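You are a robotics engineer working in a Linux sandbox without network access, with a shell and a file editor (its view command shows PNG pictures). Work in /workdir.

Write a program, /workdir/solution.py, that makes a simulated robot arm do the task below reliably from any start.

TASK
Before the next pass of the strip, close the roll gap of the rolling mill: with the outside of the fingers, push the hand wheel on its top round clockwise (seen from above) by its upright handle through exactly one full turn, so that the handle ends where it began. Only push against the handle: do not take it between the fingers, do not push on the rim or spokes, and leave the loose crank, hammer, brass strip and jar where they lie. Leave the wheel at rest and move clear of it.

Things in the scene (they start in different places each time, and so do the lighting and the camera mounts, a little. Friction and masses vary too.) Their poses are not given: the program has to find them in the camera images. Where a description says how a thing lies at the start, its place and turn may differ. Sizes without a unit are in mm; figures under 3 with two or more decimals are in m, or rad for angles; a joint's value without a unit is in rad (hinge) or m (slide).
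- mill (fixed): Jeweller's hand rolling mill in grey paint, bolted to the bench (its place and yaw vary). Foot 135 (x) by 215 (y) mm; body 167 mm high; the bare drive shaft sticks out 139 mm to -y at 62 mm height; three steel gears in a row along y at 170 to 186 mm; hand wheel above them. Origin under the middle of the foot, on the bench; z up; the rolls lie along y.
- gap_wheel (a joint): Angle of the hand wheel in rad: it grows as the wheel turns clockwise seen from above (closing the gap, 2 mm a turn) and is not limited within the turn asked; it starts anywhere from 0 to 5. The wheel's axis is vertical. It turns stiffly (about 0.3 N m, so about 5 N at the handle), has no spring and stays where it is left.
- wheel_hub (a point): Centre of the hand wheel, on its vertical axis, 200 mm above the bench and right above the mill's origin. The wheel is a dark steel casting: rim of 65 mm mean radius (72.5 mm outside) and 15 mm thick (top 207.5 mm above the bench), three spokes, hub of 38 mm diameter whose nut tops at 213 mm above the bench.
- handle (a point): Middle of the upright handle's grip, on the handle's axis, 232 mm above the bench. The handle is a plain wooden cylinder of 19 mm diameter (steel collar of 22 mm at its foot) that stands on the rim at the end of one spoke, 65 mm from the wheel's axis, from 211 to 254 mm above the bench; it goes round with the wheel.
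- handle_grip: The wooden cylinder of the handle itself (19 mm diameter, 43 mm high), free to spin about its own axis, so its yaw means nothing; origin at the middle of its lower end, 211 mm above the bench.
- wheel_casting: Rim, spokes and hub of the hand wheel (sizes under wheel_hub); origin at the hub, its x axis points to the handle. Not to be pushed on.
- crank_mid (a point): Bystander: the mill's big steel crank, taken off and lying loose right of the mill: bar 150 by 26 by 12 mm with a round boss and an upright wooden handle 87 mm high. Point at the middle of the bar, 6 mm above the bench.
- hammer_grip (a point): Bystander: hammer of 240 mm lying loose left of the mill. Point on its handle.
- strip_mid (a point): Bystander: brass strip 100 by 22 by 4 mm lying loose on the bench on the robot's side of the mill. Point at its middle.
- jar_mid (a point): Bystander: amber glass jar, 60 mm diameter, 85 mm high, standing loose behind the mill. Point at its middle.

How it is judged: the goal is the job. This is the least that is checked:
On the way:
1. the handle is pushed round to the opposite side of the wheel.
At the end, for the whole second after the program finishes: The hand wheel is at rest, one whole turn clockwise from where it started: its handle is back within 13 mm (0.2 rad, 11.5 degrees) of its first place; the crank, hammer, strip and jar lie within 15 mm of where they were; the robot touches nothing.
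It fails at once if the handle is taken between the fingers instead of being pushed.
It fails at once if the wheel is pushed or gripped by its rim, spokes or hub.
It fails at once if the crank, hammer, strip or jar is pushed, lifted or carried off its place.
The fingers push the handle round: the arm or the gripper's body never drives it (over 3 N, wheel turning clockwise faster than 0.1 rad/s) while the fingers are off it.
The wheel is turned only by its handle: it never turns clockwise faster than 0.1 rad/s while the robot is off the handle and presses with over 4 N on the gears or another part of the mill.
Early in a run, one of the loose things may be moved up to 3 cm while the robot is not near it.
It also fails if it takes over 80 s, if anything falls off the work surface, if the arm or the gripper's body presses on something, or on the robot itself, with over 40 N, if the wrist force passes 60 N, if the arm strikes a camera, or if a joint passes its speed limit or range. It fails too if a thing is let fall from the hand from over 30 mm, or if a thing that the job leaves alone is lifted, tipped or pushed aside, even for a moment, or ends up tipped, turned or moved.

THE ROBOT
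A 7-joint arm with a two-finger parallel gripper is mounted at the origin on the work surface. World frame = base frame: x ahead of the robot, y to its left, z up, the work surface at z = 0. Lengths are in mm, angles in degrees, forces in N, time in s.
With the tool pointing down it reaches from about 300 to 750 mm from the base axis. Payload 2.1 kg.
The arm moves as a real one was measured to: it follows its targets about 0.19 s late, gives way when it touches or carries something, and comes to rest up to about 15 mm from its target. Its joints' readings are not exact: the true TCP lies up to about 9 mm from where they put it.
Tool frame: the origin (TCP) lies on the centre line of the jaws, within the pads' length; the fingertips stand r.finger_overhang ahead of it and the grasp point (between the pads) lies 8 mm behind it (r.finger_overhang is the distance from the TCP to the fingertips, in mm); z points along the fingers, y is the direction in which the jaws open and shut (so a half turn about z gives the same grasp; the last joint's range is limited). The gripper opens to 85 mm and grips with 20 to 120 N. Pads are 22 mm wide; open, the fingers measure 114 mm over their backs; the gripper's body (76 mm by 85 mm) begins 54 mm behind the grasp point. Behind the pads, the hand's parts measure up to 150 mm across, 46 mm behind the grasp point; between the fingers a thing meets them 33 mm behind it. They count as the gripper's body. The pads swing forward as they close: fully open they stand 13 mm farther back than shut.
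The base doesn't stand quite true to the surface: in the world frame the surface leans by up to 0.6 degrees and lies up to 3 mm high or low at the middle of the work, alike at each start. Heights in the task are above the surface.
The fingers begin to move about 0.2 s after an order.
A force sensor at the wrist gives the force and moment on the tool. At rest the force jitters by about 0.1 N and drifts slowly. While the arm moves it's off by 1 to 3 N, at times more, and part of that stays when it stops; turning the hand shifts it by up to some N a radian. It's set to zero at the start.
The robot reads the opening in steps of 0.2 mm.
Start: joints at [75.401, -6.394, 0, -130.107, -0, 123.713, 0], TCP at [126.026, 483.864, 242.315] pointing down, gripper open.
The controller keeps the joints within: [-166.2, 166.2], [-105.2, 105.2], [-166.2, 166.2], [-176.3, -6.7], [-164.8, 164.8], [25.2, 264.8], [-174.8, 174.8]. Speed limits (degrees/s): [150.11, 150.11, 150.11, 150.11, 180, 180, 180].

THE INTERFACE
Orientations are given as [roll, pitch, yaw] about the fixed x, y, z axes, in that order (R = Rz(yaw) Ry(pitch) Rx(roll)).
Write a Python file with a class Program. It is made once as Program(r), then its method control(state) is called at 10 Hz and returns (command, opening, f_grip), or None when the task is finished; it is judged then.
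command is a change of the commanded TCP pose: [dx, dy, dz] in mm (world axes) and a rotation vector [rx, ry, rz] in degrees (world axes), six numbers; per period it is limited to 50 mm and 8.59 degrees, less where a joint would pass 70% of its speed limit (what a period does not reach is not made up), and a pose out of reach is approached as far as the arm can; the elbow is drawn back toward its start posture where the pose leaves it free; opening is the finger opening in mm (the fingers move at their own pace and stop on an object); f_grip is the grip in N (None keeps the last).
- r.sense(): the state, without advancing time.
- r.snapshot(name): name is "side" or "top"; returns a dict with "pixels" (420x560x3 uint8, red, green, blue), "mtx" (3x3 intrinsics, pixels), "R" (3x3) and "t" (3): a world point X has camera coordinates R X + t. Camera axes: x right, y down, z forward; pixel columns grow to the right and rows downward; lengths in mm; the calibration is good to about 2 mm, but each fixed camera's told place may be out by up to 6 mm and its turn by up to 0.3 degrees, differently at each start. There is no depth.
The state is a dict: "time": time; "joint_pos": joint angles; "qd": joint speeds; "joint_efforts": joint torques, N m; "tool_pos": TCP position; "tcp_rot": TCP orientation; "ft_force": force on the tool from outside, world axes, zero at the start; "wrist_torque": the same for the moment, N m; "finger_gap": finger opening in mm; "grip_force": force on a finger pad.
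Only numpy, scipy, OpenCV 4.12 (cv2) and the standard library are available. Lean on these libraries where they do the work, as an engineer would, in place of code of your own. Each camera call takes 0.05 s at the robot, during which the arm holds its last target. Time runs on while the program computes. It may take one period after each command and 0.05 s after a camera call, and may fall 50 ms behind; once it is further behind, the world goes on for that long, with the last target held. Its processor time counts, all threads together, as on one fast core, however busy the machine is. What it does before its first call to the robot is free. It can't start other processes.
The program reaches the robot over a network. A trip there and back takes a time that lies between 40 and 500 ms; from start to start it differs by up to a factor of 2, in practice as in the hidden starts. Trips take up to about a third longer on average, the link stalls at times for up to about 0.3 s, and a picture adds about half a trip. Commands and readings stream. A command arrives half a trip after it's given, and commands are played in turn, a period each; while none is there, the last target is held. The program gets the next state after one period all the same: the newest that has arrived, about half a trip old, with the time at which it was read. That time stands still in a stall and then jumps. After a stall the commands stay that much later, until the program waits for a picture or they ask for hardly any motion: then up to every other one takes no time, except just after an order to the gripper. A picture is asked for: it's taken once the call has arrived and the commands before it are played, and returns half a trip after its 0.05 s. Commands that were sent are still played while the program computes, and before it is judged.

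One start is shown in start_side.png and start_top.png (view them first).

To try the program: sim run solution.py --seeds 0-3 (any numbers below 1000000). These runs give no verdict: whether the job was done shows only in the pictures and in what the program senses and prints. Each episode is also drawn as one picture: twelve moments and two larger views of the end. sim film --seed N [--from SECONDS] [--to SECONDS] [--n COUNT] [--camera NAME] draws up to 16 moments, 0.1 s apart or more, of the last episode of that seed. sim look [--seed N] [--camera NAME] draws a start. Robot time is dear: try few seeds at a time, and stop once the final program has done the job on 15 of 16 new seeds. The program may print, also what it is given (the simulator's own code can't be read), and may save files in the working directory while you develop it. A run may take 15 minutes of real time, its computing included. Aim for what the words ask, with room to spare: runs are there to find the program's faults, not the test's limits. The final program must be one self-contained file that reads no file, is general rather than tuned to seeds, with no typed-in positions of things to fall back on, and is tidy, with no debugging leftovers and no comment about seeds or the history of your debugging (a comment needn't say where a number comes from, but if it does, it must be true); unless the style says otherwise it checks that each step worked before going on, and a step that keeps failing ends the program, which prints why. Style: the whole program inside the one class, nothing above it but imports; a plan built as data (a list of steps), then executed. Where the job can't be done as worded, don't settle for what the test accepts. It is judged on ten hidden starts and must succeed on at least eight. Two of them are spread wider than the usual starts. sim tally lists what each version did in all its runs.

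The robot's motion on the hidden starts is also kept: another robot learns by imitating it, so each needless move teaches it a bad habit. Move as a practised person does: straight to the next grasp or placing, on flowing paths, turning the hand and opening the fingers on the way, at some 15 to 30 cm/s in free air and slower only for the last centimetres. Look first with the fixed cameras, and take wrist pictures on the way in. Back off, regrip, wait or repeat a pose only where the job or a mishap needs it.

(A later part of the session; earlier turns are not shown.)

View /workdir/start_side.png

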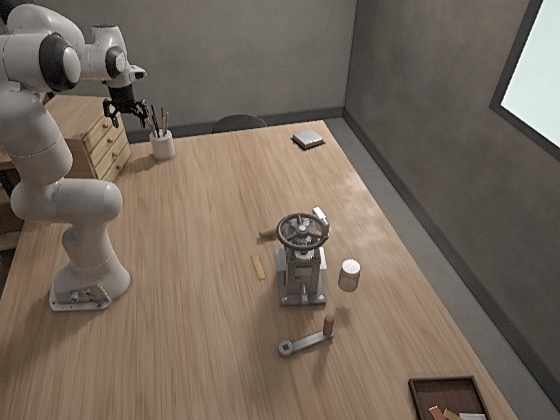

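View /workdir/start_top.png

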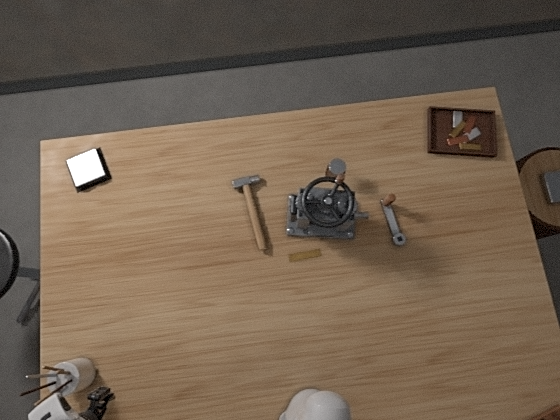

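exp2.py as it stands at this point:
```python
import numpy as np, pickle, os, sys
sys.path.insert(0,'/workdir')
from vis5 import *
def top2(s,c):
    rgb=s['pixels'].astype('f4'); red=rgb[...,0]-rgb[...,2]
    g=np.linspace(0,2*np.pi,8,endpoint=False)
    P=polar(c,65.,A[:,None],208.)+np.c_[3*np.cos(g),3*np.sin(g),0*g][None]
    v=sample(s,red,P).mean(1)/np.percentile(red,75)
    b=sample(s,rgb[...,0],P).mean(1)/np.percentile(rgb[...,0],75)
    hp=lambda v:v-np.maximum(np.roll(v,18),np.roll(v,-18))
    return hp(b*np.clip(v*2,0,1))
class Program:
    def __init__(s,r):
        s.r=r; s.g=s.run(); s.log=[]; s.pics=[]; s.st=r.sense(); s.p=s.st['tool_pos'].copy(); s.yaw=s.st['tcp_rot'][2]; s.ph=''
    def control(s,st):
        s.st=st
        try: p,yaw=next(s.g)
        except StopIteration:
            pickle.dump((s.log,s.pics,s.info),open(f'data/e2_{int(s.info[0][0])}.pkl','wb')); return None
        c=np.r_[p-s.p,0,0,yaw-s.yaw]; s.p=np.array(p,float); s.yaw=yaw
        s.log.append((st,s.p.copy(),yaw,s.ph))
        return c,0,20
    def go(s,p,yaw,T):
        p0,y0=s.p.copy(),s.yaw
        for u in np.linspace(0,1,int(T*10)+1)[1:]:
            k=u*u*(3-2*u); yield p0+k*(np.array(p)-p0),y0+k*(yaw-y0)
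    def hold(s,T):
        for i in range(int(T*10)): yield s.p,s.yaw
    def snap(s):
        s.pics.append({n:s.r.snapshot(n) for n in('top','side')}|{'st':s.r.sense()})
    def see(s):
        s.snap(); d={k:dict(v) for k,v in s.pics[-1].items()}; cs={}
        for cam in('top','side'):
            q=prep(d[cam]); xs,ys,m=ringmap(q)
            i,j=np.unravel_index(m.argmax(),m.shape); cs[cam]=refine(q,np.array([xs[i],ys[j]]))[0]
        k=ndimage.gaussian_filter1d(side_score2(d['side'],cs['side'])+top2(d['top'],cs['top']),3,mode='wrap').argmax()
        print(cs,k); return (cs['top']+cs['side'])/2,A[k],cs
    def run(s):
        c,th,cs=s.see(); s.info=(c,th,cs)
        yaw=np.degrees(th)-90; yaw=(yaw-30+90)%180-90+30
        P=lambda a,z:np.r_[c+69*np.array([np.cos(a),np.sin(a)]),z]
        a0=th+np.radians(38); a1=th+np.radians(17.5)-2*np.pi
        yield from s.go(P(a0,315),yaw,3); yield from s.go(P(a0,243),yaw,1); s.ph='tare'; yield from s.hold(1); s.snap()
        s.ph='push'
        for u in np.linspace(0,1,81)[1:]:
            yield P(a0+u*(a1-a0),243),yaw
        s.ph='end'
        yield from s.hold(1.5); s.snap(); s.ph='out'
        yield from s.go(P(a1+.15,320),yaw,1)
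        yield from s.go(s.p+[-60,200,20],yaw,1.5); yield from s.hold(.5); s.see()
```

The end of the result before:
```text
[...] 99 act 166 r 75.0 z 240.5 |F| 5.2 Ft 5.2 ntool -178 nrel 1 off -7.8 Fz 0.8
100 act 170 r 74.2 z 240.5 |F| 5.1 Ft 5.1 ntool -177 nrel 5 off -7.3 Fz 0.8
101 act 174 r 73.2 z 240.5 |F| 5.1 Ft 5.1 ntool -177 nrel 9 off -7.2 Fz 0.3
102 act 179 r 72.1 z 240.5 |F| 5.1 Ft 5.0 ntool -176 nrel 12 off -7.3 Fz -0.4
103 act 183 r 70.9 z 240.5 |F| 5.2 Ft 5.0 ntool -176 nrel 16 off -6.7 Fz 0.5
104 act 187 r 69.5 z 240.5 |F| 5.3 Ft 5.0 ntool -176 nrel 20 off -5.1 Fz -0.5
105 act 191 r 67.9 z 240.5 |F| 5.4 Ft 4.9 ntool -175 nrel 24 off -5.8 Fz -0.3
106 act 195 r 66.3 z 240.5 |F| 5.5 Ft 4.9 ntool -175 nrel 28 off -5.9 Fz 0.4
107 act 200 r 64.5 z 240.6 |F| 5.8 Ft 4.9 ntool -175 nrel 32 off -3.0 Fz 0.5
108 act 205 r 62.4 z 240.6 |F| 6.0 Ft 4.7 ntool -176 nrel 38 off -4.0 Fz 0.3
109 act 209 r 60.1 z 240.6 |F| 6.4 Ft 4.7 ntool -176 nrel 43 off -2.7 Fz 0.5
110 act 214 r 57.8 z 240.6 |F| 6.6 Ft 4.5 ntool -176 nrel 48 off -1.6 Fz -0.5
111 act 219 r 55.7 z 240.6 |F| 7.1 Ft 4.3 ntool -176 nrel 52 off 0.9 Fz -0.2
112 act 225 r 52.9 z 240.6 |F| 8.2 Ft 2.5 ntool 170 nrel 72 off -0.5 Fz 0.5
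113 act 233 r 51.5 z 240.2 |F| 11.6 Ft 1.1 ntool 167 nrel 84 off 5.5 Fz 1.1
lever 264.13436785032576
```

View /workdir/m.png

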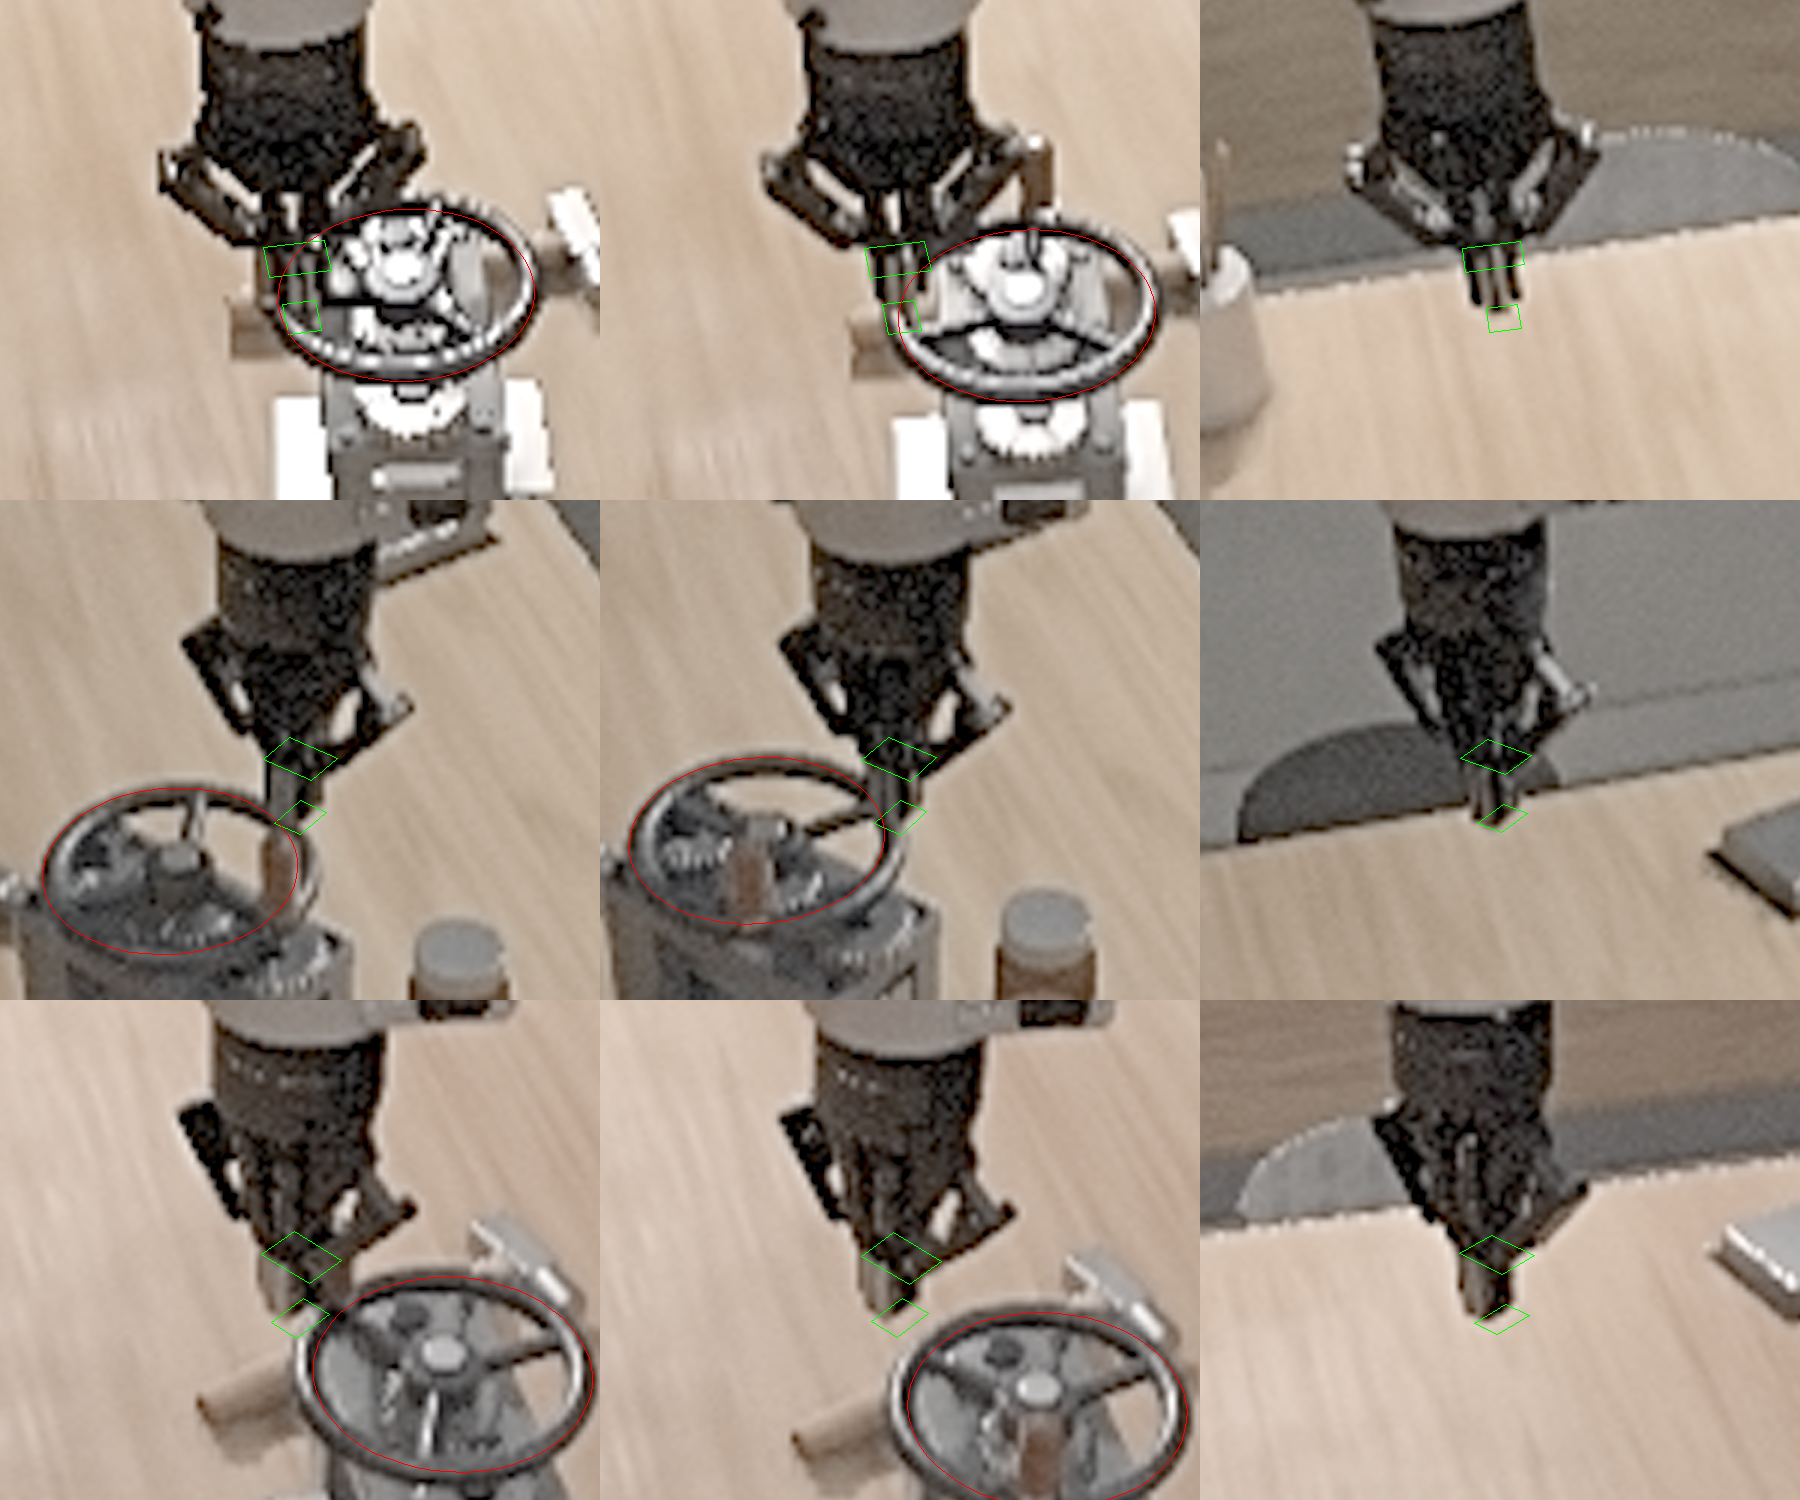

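```bash
cd /workdir; python3 - <<'E'
s=open('exp2.py').read()
i=s.index("        P=lambda a,z")
s=s[:i].replace("e2_","e3_").replace("return c,0,20","return c,0,60")+'''        H=c+65*np.array([np.cos(th),np.sin(th)])
        yield from s.go(np.r_[H,290],yaw,3); s.ph='tare'; yield from s.hold(1); f0=s.st['ft_force'][2]; s.ph='down'
        while s.st['ft_force'][2]-f0<3 and s.p[2]>240: yield s.p-[0,0,1.5],yaw
        s.ph='touch'; yield from s.hold(.8); s.snap(); print('touch',s.st['tool_pos'],s.p,s.st['ft_force']); s.ph='up'
        Q=lambda a,r,z:np.r_[H+r*np.array([np.cos(th+a),np.sin(th+a)]),z]
        yield from s.go(np.r_[H,285],yaw,.7); yield from s.go(Q(0,38,285),yaw,.7)
        for z in (243,231):
            s.ph='mv'; yield from s.go(Q(0,38,z),yaw,1);s.ph='tare%d'%z; yield from s.hold(.6); s.ph='mv'; yield from s.go(Q(0,13,z),yaw,1); s.ph='z%d'%z
            for a in np.linspace(0,2*np.pi,100): yield Q(a,13,z),yaw
            s.ph='mv';yield from s.go(Q(0,38,z),yaw,.7)
        yield from s.go(Q(0,38,320),yaw,1)
        s.ph='spin'
        yield from s.go(s.p,160,2);yield from s.go(s.p,-160,7); yield from s.hold(.6)
'''
open('exp3.py','w').write(s)
E
sim run exp3.py --seeds 2-4
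cat > t8.py <<'E'
import pickle,numpy as np,cv2,sys,glob
from scipy.spatial.transform import Rotation as Ro
np.set_printoptions(precision=1,suppress=True,linewidth=200)
Rs=lambda st:Ro.from_euler('xyz',st['tcp_rot'],degrees=True).as_matrix()
T=[]
for f in sorted(glob.glob('data/e3_*')):
    log,pics,(c,th,cs)=pickle.load(open(f,'rb')); H=c+65*np.array([np.cos(th),np.sin(th)]); row=[]
    for z in(243,231):
        im=np.full((600,600,3),255,'u1'); k=9
        for g in range(-30,31,10):
            cv2.line(im,(300+g*k,0),(300+g*k,600),(220,220,220));cv2.line(im,(0,300+g*k),(600,300+g*k),(220,220,220))
        M0=np.mean([Rs(st).T@st['wrist_torque'] for st,p,y,ph in log if ph=='tare%d'%z][-2:],0); zs=[]
        for st,p,y,ph in log:
            if ph!='z%d'%z: continue
            R=Rs(st); M=(R.T@st['wrist_torque']-M0)*1000; Fm=np.array([M[1],-M[0]])/255; F=np.linalg.norm(Fm)
            h=(R.T@np.r_[H-st['tool_pos'][:2],0])[:2]; zs.append(st['tool_pos'][2])
            q=lambda v:tuple((300+v*k).round().astype(int))
            cv2.circle(im,q(h),2,(0,0,255) if F>1 else (200,200,200),-1)
            if F>1: cv2.line(im,q(h),q(h+Fm/F*9.5),(200,200,255)); cv2.circle(im,q(h+Fm/F*9.5),2,(0,0,0),-1)
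        cv2.putText(im,'%s z%.0f'%(f,np.mean(zs)),(5,20),0,.6,(0,0,0)); row.append(im)
    T.append(np.vstack(row))
    print(f)
    for st,p,y,ph in [l for l in log if l[3]=='spin'][::6]:
        print(round(y),st['tcp_rot'],st['joint_pos'],'az %.0f'%np.degrees(np.arctan2(p[1],p[0])),st['tool_pos']-p,st['ft_force'],st['wrist_torque']*1000,Rs(st).T@st['wrist_torque']*1000)
cv2.imwrite('m.png',np.hstack(T))
E
python3 t8.py
```

View /workdir/m.png

```text
seed 2: ran (47.94 s, 0.05 s of it while the program computed)
  peaks (forces smoothed over 0.04 s; joint_speed as a share of its limit): {'wrist_N': 11.32, 'joint_speed': 0.37}
  printed:
    {'top': array([512.34049109,  36.48536296]), 'side': array([509.73555982,  39.20718983])} 176
    touch [443.65175797  41.14845155 265.49597499] [446.19636219  42.38044719 260.        ] [-1.01147835 -0.25968276  3.1261756 ]
seed 3: ran (47.81 s, 0.06 s of it while the program computed)
  peaks (forces smoothed over 0.04 s; joint_speed as a share of its limit): {'wrist_N': 8.83, 'joint_speed': 0.38}
  printed:
    {'top': array([634.07437387, -62.38560752]), 'side': array([636.37444654, -62.48597231])} 342
    touch [695.24939202 -79.78857418 264.73321373] [697.04308376 -82.52189455 258.5       ] [-2.28265231  0.22694091  6.08931696]
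seed 4: ran (48.75 s)
  peaks (forces smoothed over 0.04 s; joint_speed as a share of its limit): {'wrist_N': 14.34, 'joint_speed': 0.38}
  printed:
    {'top': array([601.17966138,   1.85395042]), 'side': array([ 6.02440716e+02, -6.58042678e-02])} 163
    touch [537.23794559  18.71538988 264.94785111] [539.65037978  19.89823388 252.5       ] [-3.23487906 -0.13625997  8.50879343]
seed 2 drawn, picture: /workdir/pics/film_23_2.png
seed 3 drawn, picture: /workdir/pics/film_23_3.png
seed 4 drawn, picture: /workdir/pics/film_23_4.png
3 run
data/e3_511.pkl
87 [179.8   0.2  86. ] [   6.   -23.1   -0.  -142.8   -0.3  119.8  -79.8] az 6 [  4.2  -2.3 -51.8] [-1.1  0.1  0.6] [-24.9  17.8   7.2] [ 16.  -26.1  -7.3]
107 [179.4   0.2  86.5] [   6.1  -25.7   -0.  -138.1   -0.3  113.   -80.3] az 6 [ 4.  -2.3 -5.5] [0.1 0.5 0. ] [-30.7  27.4  -1.6] [ 25.5 -32.4   1.2]
139 [179.5  -0.4 106.4] [   8.6  -25.7   -2.  -138.1   -0.4  112.9  -99.4] az 6 [ 3.   2.7 -5.8] [-0.4 -0.3  1.2] [-60.3   9.9   1.6] [ 26.5 -55.1  -1.9]
159 [179.4  -0.3 138.2] [  12.8  -25.7   -5.8 -138.1   -2.1  112.8 -129.7] az 6 [ 2.6  3.1 -6.8] [-0.1  1.  -0.4] [-85.3 -22.1  -0.2] [ 48.8 -73.4  -0.4]
155 [179.4  -0.2 157.8] [  14.3  -25.7   -7.1 -138.1   -2.7  112.8 -148.8] az 6 [ 2.3  3.2 -7.4] [ 0.1  0.3 -0.1] [-88.  -57.5   3.7] [ 59.7 -86.5  -4.4]
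139 [179.6  -0.  155.6] [  13.6  -25.7   -6.6 -138.1   -2.7  112.8 -146.9] az 6 [ 2.6  1.1 -7.2] [-0.1  0.3 -0. ] [-71.6 -60.2   2.9] [ 40.3 -84.3  -3.4]
113 [179.9   0.3 139.2] [   9.6  -25.7   -3.  -138.1   -1.6  112.8 -131.7] az 6 [ 2.7 -0.9 -6.2] [-0.1  0.1 -0.2] [-76.1 -24.5  -5.7] [ 41.6 -68.2   5.4]
79 [179.8   0.3 113.8] [   5.2  -25.7    0.9 -138.1    0.3  112.8 -107.9] az 6 [ 2.7 -0.9 -5.9] [ 0.9  0.7 -0.4] [-53.9  -1.    0.8] [ 20.8 -49.7  -1.1]
41 [179.7   0.1  79.5] [   0.4  -25.7    5.2 -138.1    2.3  112.8  -75.3] az 6 [ 2.8 -1.  -6.7] [ 0.6 -1.4  0.5] [-16.2  21.   -7.6] [ 17.7 -19.8   7.5]
0 [179.7  -0.   41.2] [  -4.1  -25.7    9.1 -138.     4.   112.8  -38.6] az 6 [ 3.9 -1.2 -7.3] [-0.8 -0.3 -0.5] [27.5  6.5 -0.8] [25.  13.2  0.8]
-41 [179.7  -0.3   0.5] [  -7.9  -25.9   12.5 -138.     5.6  112.8    0.7] az 6 [ 4.5 -1.6 -7.3] [-1.1  0.5  0.1] [ 44.2 -15.3  -7.4] [44.  15.7  7.8]
-79 [179.9  -0.5 -39.6] [ -10.9  -26.3   15.2 -138.     6.8  112.6   39.7] az 6 [ 4.3 -2.1 -7.4] [-0.6  0.7  0.2] [ 66.6 -60.9   1.1] [90.1  4.6 -0.3]
-113 [-180.    -0.5  -69.7] [ -12.6  -26.5   16.7 -138.     7.5  112.4   69.2] az 6 [ 3.8 -2.3 -7.7] [ 0.4  1.1 -0.1] [ 54.2 -77.8  -6.6] [ 91.7 -23.8   7.3]
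-139 [-179.8   -0.4 -111.3] [ -13.8  -26.6   17.7 -137.9    8.   112.2  110.4] az 6 [ 3.2 -2.3 -8. ] [-1.1  0.2  0.2] [   2.4 -104.2   -2.7] [ 96.2 -40.1   3.4]
-155 [-179.7   -0.3 -137.9] [ -13.9  -26.6   17.7 -137.9    8.1  112.2  137. ] az 6 [ 3.  -2.3 -8.1] [-0.5  0.4  0.3] [ -16.6 -116.3    0.8] [ 90.3 -75.2  -0. ]
-160 [-179.7   -0.1 -154.3] [ -13.5  -26.6   17.4 -137.9    8.1  112.2  153.4] az 6 [ 2.9 -1.9 -7.7] [-0.2  0.1 -0.2] [-42.5 -94.2  -3.4] [ 79.1 -66.5   3.8]
data/e3_601.pkl
74 [179.9  -0.5  73.4] [   2.8   -6.7    0.4 -126.4    0.5  119.9  -70.5] az 4 [  4.4  -1.2 -50.8] [-0.3  0.3 -0.2] [-36.5  21.7  -1.4] [ 10.4 -41.2   1.4]
98 [179.5  -0.6  74.1] [   2.9   -9.1    0.4 -122.2    0.5  113.8  -71. ] az 4 [ 3.8 -0.2 -5.5] [-0.5 -0.  -0.1] [-32.4  27.1   1.7] [ 17.2 -38.6  -1.9]
135 [179.4  -0.5  98.2] [   3.9   -9.1   -0.4 -122.2    0.5  113.7  -94.8] az 4 [ 3.2  2.5 -5.6] [-0.4  0.4 -0.4] [-60.8   8.2   3.1] [ 16.8 -59.   -3.6]
159 [179.2  -0.3 135.5] [   5.9   -9.1   -2.3 -122.2    0.5  113.6 -132. ] az 4 [ 2.6  3.2 -5.8] [ 0.1 -0.   0.6] [-107.   -39.2    2. ] [  48.9 -102.9   -3.2]
155 [179.2  -0.  157.9] [   6.7   -9.1   -3.  -122.2    0.3  113.5 -154.3] az 4 [ 2.2  3.2 -6. ] [0.6 0.  0.2] [-90.9 -63.4  -1.7] [ 60.4 -93.    0.4]
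139 [179.2  -0.1 155.3] [   6.7   -9.1   -3.  -122.2    0.3  113.5 -151.7] az 4 [ 2.2  3.2 -6. ] [ 0.9 -0.3 -0.2] [-106.3  -68.1  -10.6] [  68.  -106.5    9.1]
113 [179.3  -0.3 138.6] [   6.    -9.1   -2.4 -122.2    0.3  113.5 -135.2] az 4 [ 2.2  2.2 -6. ] [0.1 0.1 0.1] [-102.5  -27.2   -7.6] [ 58.9 -88.3   6.7]
79 [179.6  -0.3 111.5] [   4.    -9.1   -0.5 -122.2    0.3  113.5 -108.1] az 4 [ 2.3  1.3 -5.9] [-0.6 -0.3  0.6] [-77.8  -6.5  -5.3] [ 22.4 -74.8   4.8]
41 [179.7  -0.2  78.3] [   2.1   -9.1    1.3 -122.2    0.3  113.5  -75. ] az 4 [ 2.4  0.4 -5.9] [-1.   0.9  0.2] [-30.2  13.5  -1.7] [  7.1 -32.3   1.6]
0 [179.7  -0.2  40.5] [   0.3   -9.1    3.1 -122.2    0.3  113.5  -37.4] az 4 [ 2.4 -0.6 -6. ] [-0.6  0.1 -0.4] [21.6 26.4  1.1] [33.6 -6.  -1.1]
-41 [179.6  -0.3  -0.7] [  -1.4   -9.1    4.7 -122.2    0.3  113.5    3.8] az 4 [ 2.5 -1.4 -6.2] [ 0.9  0.3 -0.1] [ 73.2 -21.9   0.3] [73.5 21.   0.2]
-79 [179.8  -0.6 -41.3] [  -2.7   -9.1    5.9 -122.2    0.3  113.5   44.3] az 4 [ 2.5 -2.1 -6.3] [ 1.2 -0.2  0.9] [ 95.9 -61.9  -7.6] [112.8 -16.8   8.8]
-113 [-179.8   -0.8  -79.4] [  -3.6   -9.1    6.8 -122.2    0.4  113.5   82.4] az 4 [ 2.5 -2.5 -6.5] [0.9 0.2 0.1] [  51.  -109.2  -16.8] [116.5 -30.   18.5]
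-139 [-179.5   -0.5 -112.6] [  -4.    -9.1    7.2 -122.2    0.5  113.5  115.5] az 4 [ 2.5 -2.4 -6.6] [0.9 0.5 0.6] [  25.  -118.4  -15.9] [ 99.5 -68.5  17.5]
-155 [-179.3   -0.2 -137.6] [  -4.    -9.1    7.2 -122.2    0.5  113.5  140.5] az 4 [ 2.5 -2.3 -6.6] [1.  0.5 0.7] [  -3.4 -128.3  -10.9] [ 88.9 -92.3  12.4]
-160 [-179.3   -0.  -154.7] [  -4.    -9.1    7.2 -122.2    0.5  113.5  157.6] az 4 [ 2.4 -2.3 -6.6] [0.7 0.3 0.3] [ -25.5 -115.5  -20.3] [ 72.5 -93.2  21.5]
data/e3_635.pkl
73 [179.7  -0.9  71.5] [ -7.1  37.   -0.2 -61.5   0.9  98.9 -78.8] az -7 [ -0.6   5.9 -27.6] [-0.1 -0.  -0.2] [-53.   15.3  -3.7] [ -2.4 -55.2   3.4]
97 [179.7  -0.7  75.6] [ -7.1  38.1  -0.2 -56.    0.7  94.5 -82.9] az -7 [ 0.   4.6 -2.7] [0.7 0.2 0.7] [-49.2  19.7   3.4] [  7.  -52.6  -3.7]
135 [179.6  -0.2 104.3] [  -8.8   38.3    2.8  -55.7   -1.4   94.3 -110.8] az -7 [ 0.1  3.9 -3.2] [ 0.6  1.  -0.6] [-67.6   3.4  -6.7] [ 20.  -64.7   6.3]
159 [179.6   0.  142.7] [ -10.8   38.4    6.3  -55.7   -3.6   94.1 -148.3] az -7 [-0.5  3.6 -3.5] [ 0.5 -0.5  1.2] [-87.2 -39.8   4.4] [ 45.3 -84.4  -5. ]
155 [179.7   0.1 158.6] [ -11.2   38.4    7.   -55.7   -4.1   94.1 -164. ] az -7 [-0.7  3.5 -3.5] [-0.1 -0.1  0.1] [-91.8 -39.7  -3.6] [ 71.  -70.5   3.1]
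139 [179.8   0.1 152.7] [ -11.2   38.4    6.9  -55.7   -4.1   94.1 -158.3] az -7 [-1.   1.5 -3.5] [-0.6  0.3  0.3] [-77.7 -37.9  -1.8] [ 51.7 -69.3   1.4]
113 [-180.     0.2  134. ] [  -9.5   38.4    3.5  -55.6   -2.3   94.1 -140.5] az -7 [-1.2 -1.8 -4.1] [0.  0.3 0.1] [-80.1 -18.3  -4. ] [ 42.5 -70.3   3.9]
79 [179.9   0.1 105.5] [  -7.1   38.4   -0.6  -55.5    0.3   94.1 -113.1] az -7 [-1.  -1.7 -3.9] [0.9 0.2 0.3] [-71.5   4.   -2. ] [ 22.9 -67.9   1.9]
41 [179.8  -0.   70.6] [ -5.   38.4  -4.4 -55.5   2.7  94.1 -79.2] az -7 [-0.8 -1.7 -3.1] [-0.2  0.7  0.2] [-30.4  14.9  -6.6] [  4.  -33.7   6.4]
0 [179.8  -0.2  31.5] [ -3.1  38.5  -7.6 -55.5   4.7  94.1 -40.9] az -7 [-0.6 -2.  -2.7] [ 1.1  0.8 -0.1] [ 0.3 16.9 -2.8] [  9.1 -14.2   2.8]
-41 [179.9  -0.4  -9.4] [ -1.6  38.7 -10.3 -55.5   6.3  94.1  -0.7] az -7 [-0.4 -2.5 -2.7] [-0.2 -0.2  0.2] [ 33.1 -11.    5.3] [34.5  5.5 -5.1]
-79 [-179.9   -0.5  -49.1] [ -0.5  38.8 -12.1 -55.5   7.3  94.1  38.7] az -7 [-0.2 -2.9 -2.9] [-0.4 -0.3  0.2] [ 39.1 -55.9   0.6] [67.8  7.  -0. ]
-113 [-179.8   -0.4  -87. ] [  0.   38.9 -13.1 -55.5   7.9  93.9  76.3] az -7 [-0.7 -2.9 -3.2] [-0.6 -1.2 -0.7] [ 10.2 -90.4  -0.2] [90.8 -5.4  0.8]
-139 [-179.7   -0.2 -118.9] [  0.1  38.9 -13.2 -55.5   8.   93.8 108.2] az -7 [-1.1 -2.8 -3.4] [-0.7  0.   0.1] [ -23.  -103.3    4.4] [101.5 -29.8  -3.9]
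-155 [-179.7   -0.1 -143. ] [  0.1  38.9 -13.2 -55.5   8.   93.8 132.3] az -7 [-1.3 -2.8 -3.4] [ 0.2 -0.1 -0.9] [ -45.2 -100.6   -3.9] [ 96.7 -53.2   4.4]
-160 [ 180.     0.2 -156.9] [ -0.   38.9 -12.6 -55.5   8.   93.8 146.5] az -7 [-0.7  2.  -4.1] [-0.1 -0.5  0.4] [-59.4 -86.9   6.6] [ 88.7 -56.7  -6.9]
```

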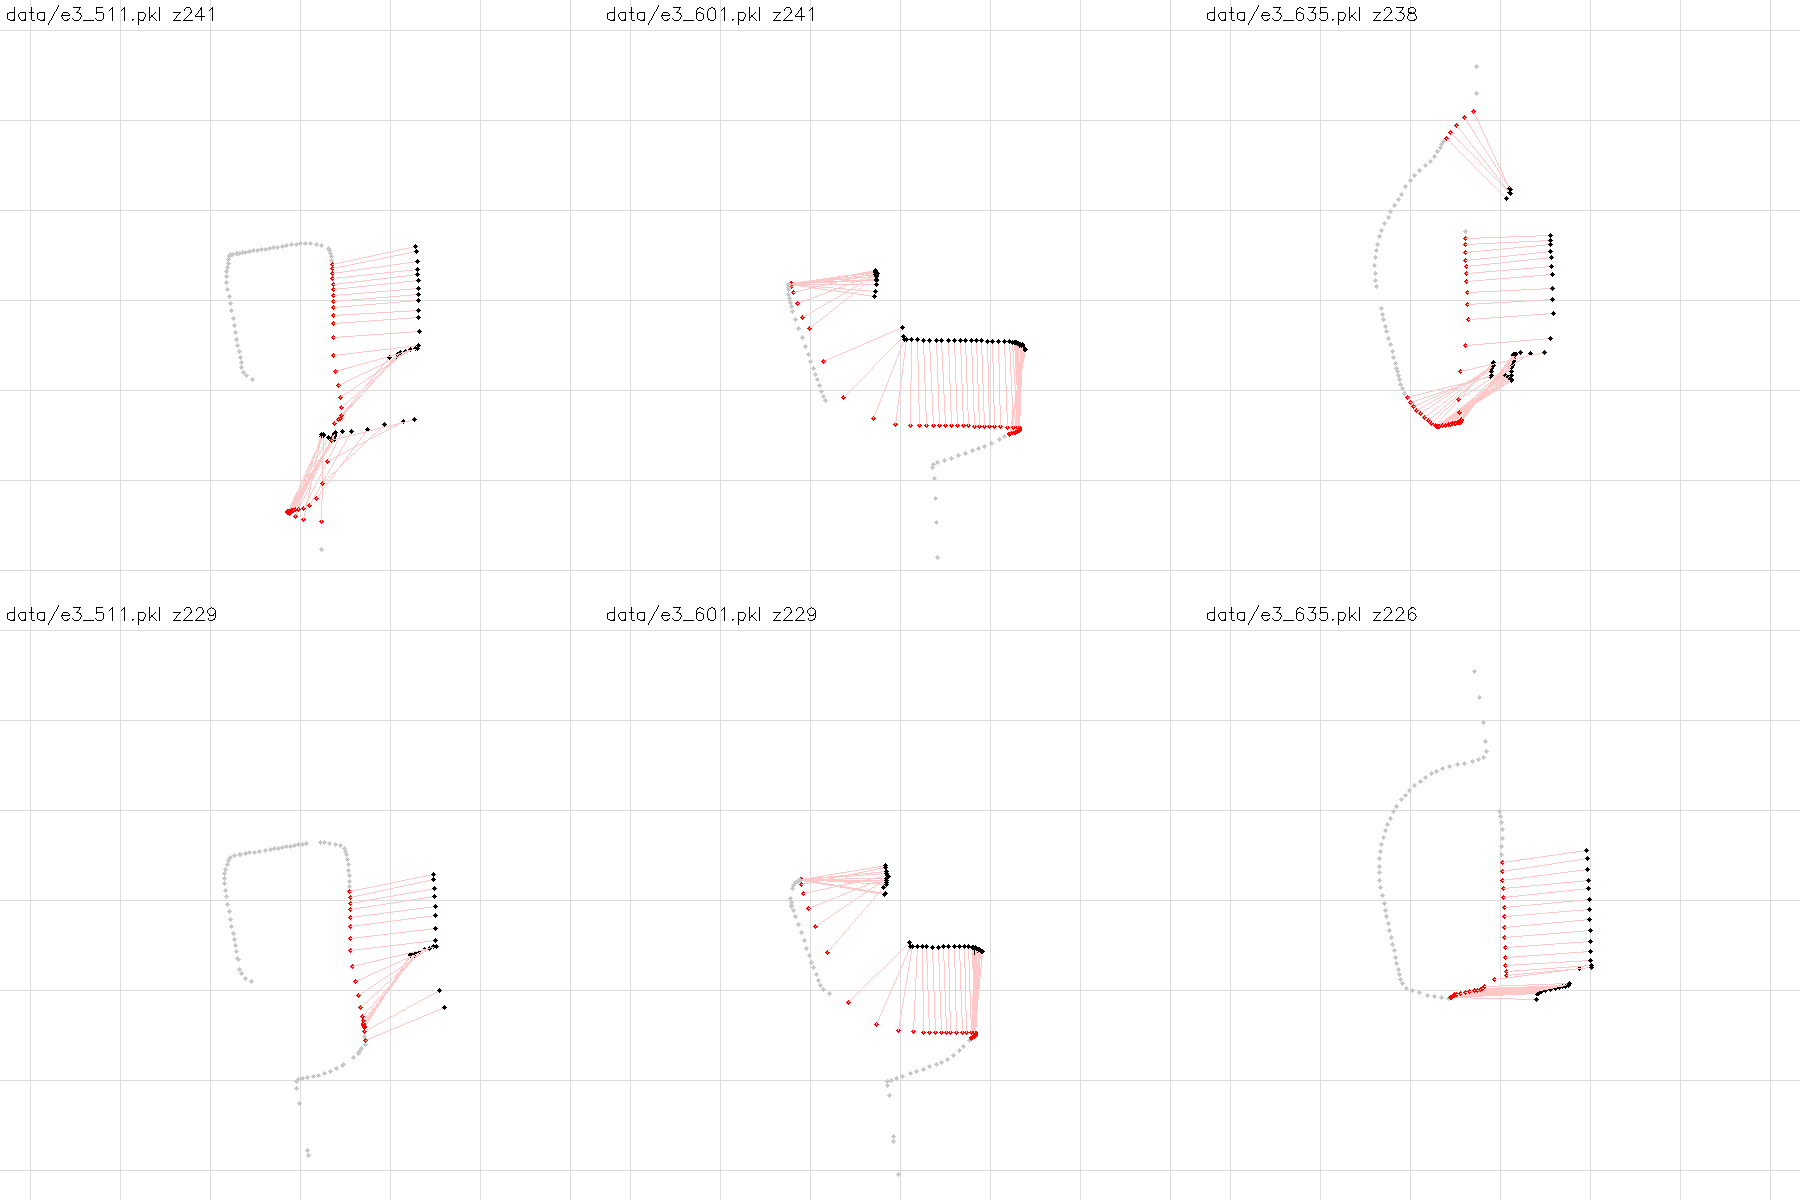

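```bash
cd /workdir; cat > t9.py <<'E'
import pickle,numpy as np,cv2,sys,glob
from scipy.spatial.transform import Rotation as Ro
np.set_printoptions(precision=1,suppress=True,linewidth=200)
Rs=lambda st:Ro.from_euler('xyz',st['tcp_rot'],degrees=True).as_matrix()
im=np.full((600,1500,3),255,'u1'); im2=np.full((500,1500,3),255,'u1')
for g in range(-15,16,5): cv2.line(im,(0,300-g*15),(1500,300-g*15),(220,220,220))
for g in range(0,361,45): cv2.line(im,(g*4+20,0),(g*4+20,600),(220,220,220))
for g in range(-40,41,10): cv2.line(im2,(0,250-g*6),(1500,250-g*6),(220,220,220))
cols=[(0,0,255),(0,160,0),(255,0,0),(0,160,200),(200,0,200),(0,0,0)]
for col,f in zip(cols,sorted(glob.glob('data/e[23]_*'))):
    log,pics,(c,th,cs)=pickle.load(open(f,'rb'))
    M0=np.mean([Rs(st).T@st['wrist_torque'] for st,p,y,ph in log if ph.startswith('tare')],0)
    for i,(st,p,y,ph) in enumerate(log):
        R=Rs(st); M=(R.T@st['wrist_torque']-M0)*1000; Fm=np.array([M[1],-M[0]])/255; F=np.linalg.norm(Fm)
        if F>3 and ph not in('down','touch','up'):
            n=-Fm/F; cv2.circle(im,(int(20+4*((np.degrees(np.arctan2(n[1],n[0]))+45)%360)),int(300+15*M[2]/F)),3,col,-1 if ph!='z231' else 1)
        elif F<.7: cv2.circle(im2,(i*3,int(250-6*M[2])),2,col,-1)
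cv2.imwrite('m.png',np.vstack([im,im2]))
E
python3 t9.py; sim film --seed 4 --from 6 --to 21 --n 16 --camera side
```

View /workdir/m.png

```text
picture: /workdir/pics/part_0_4.png
```

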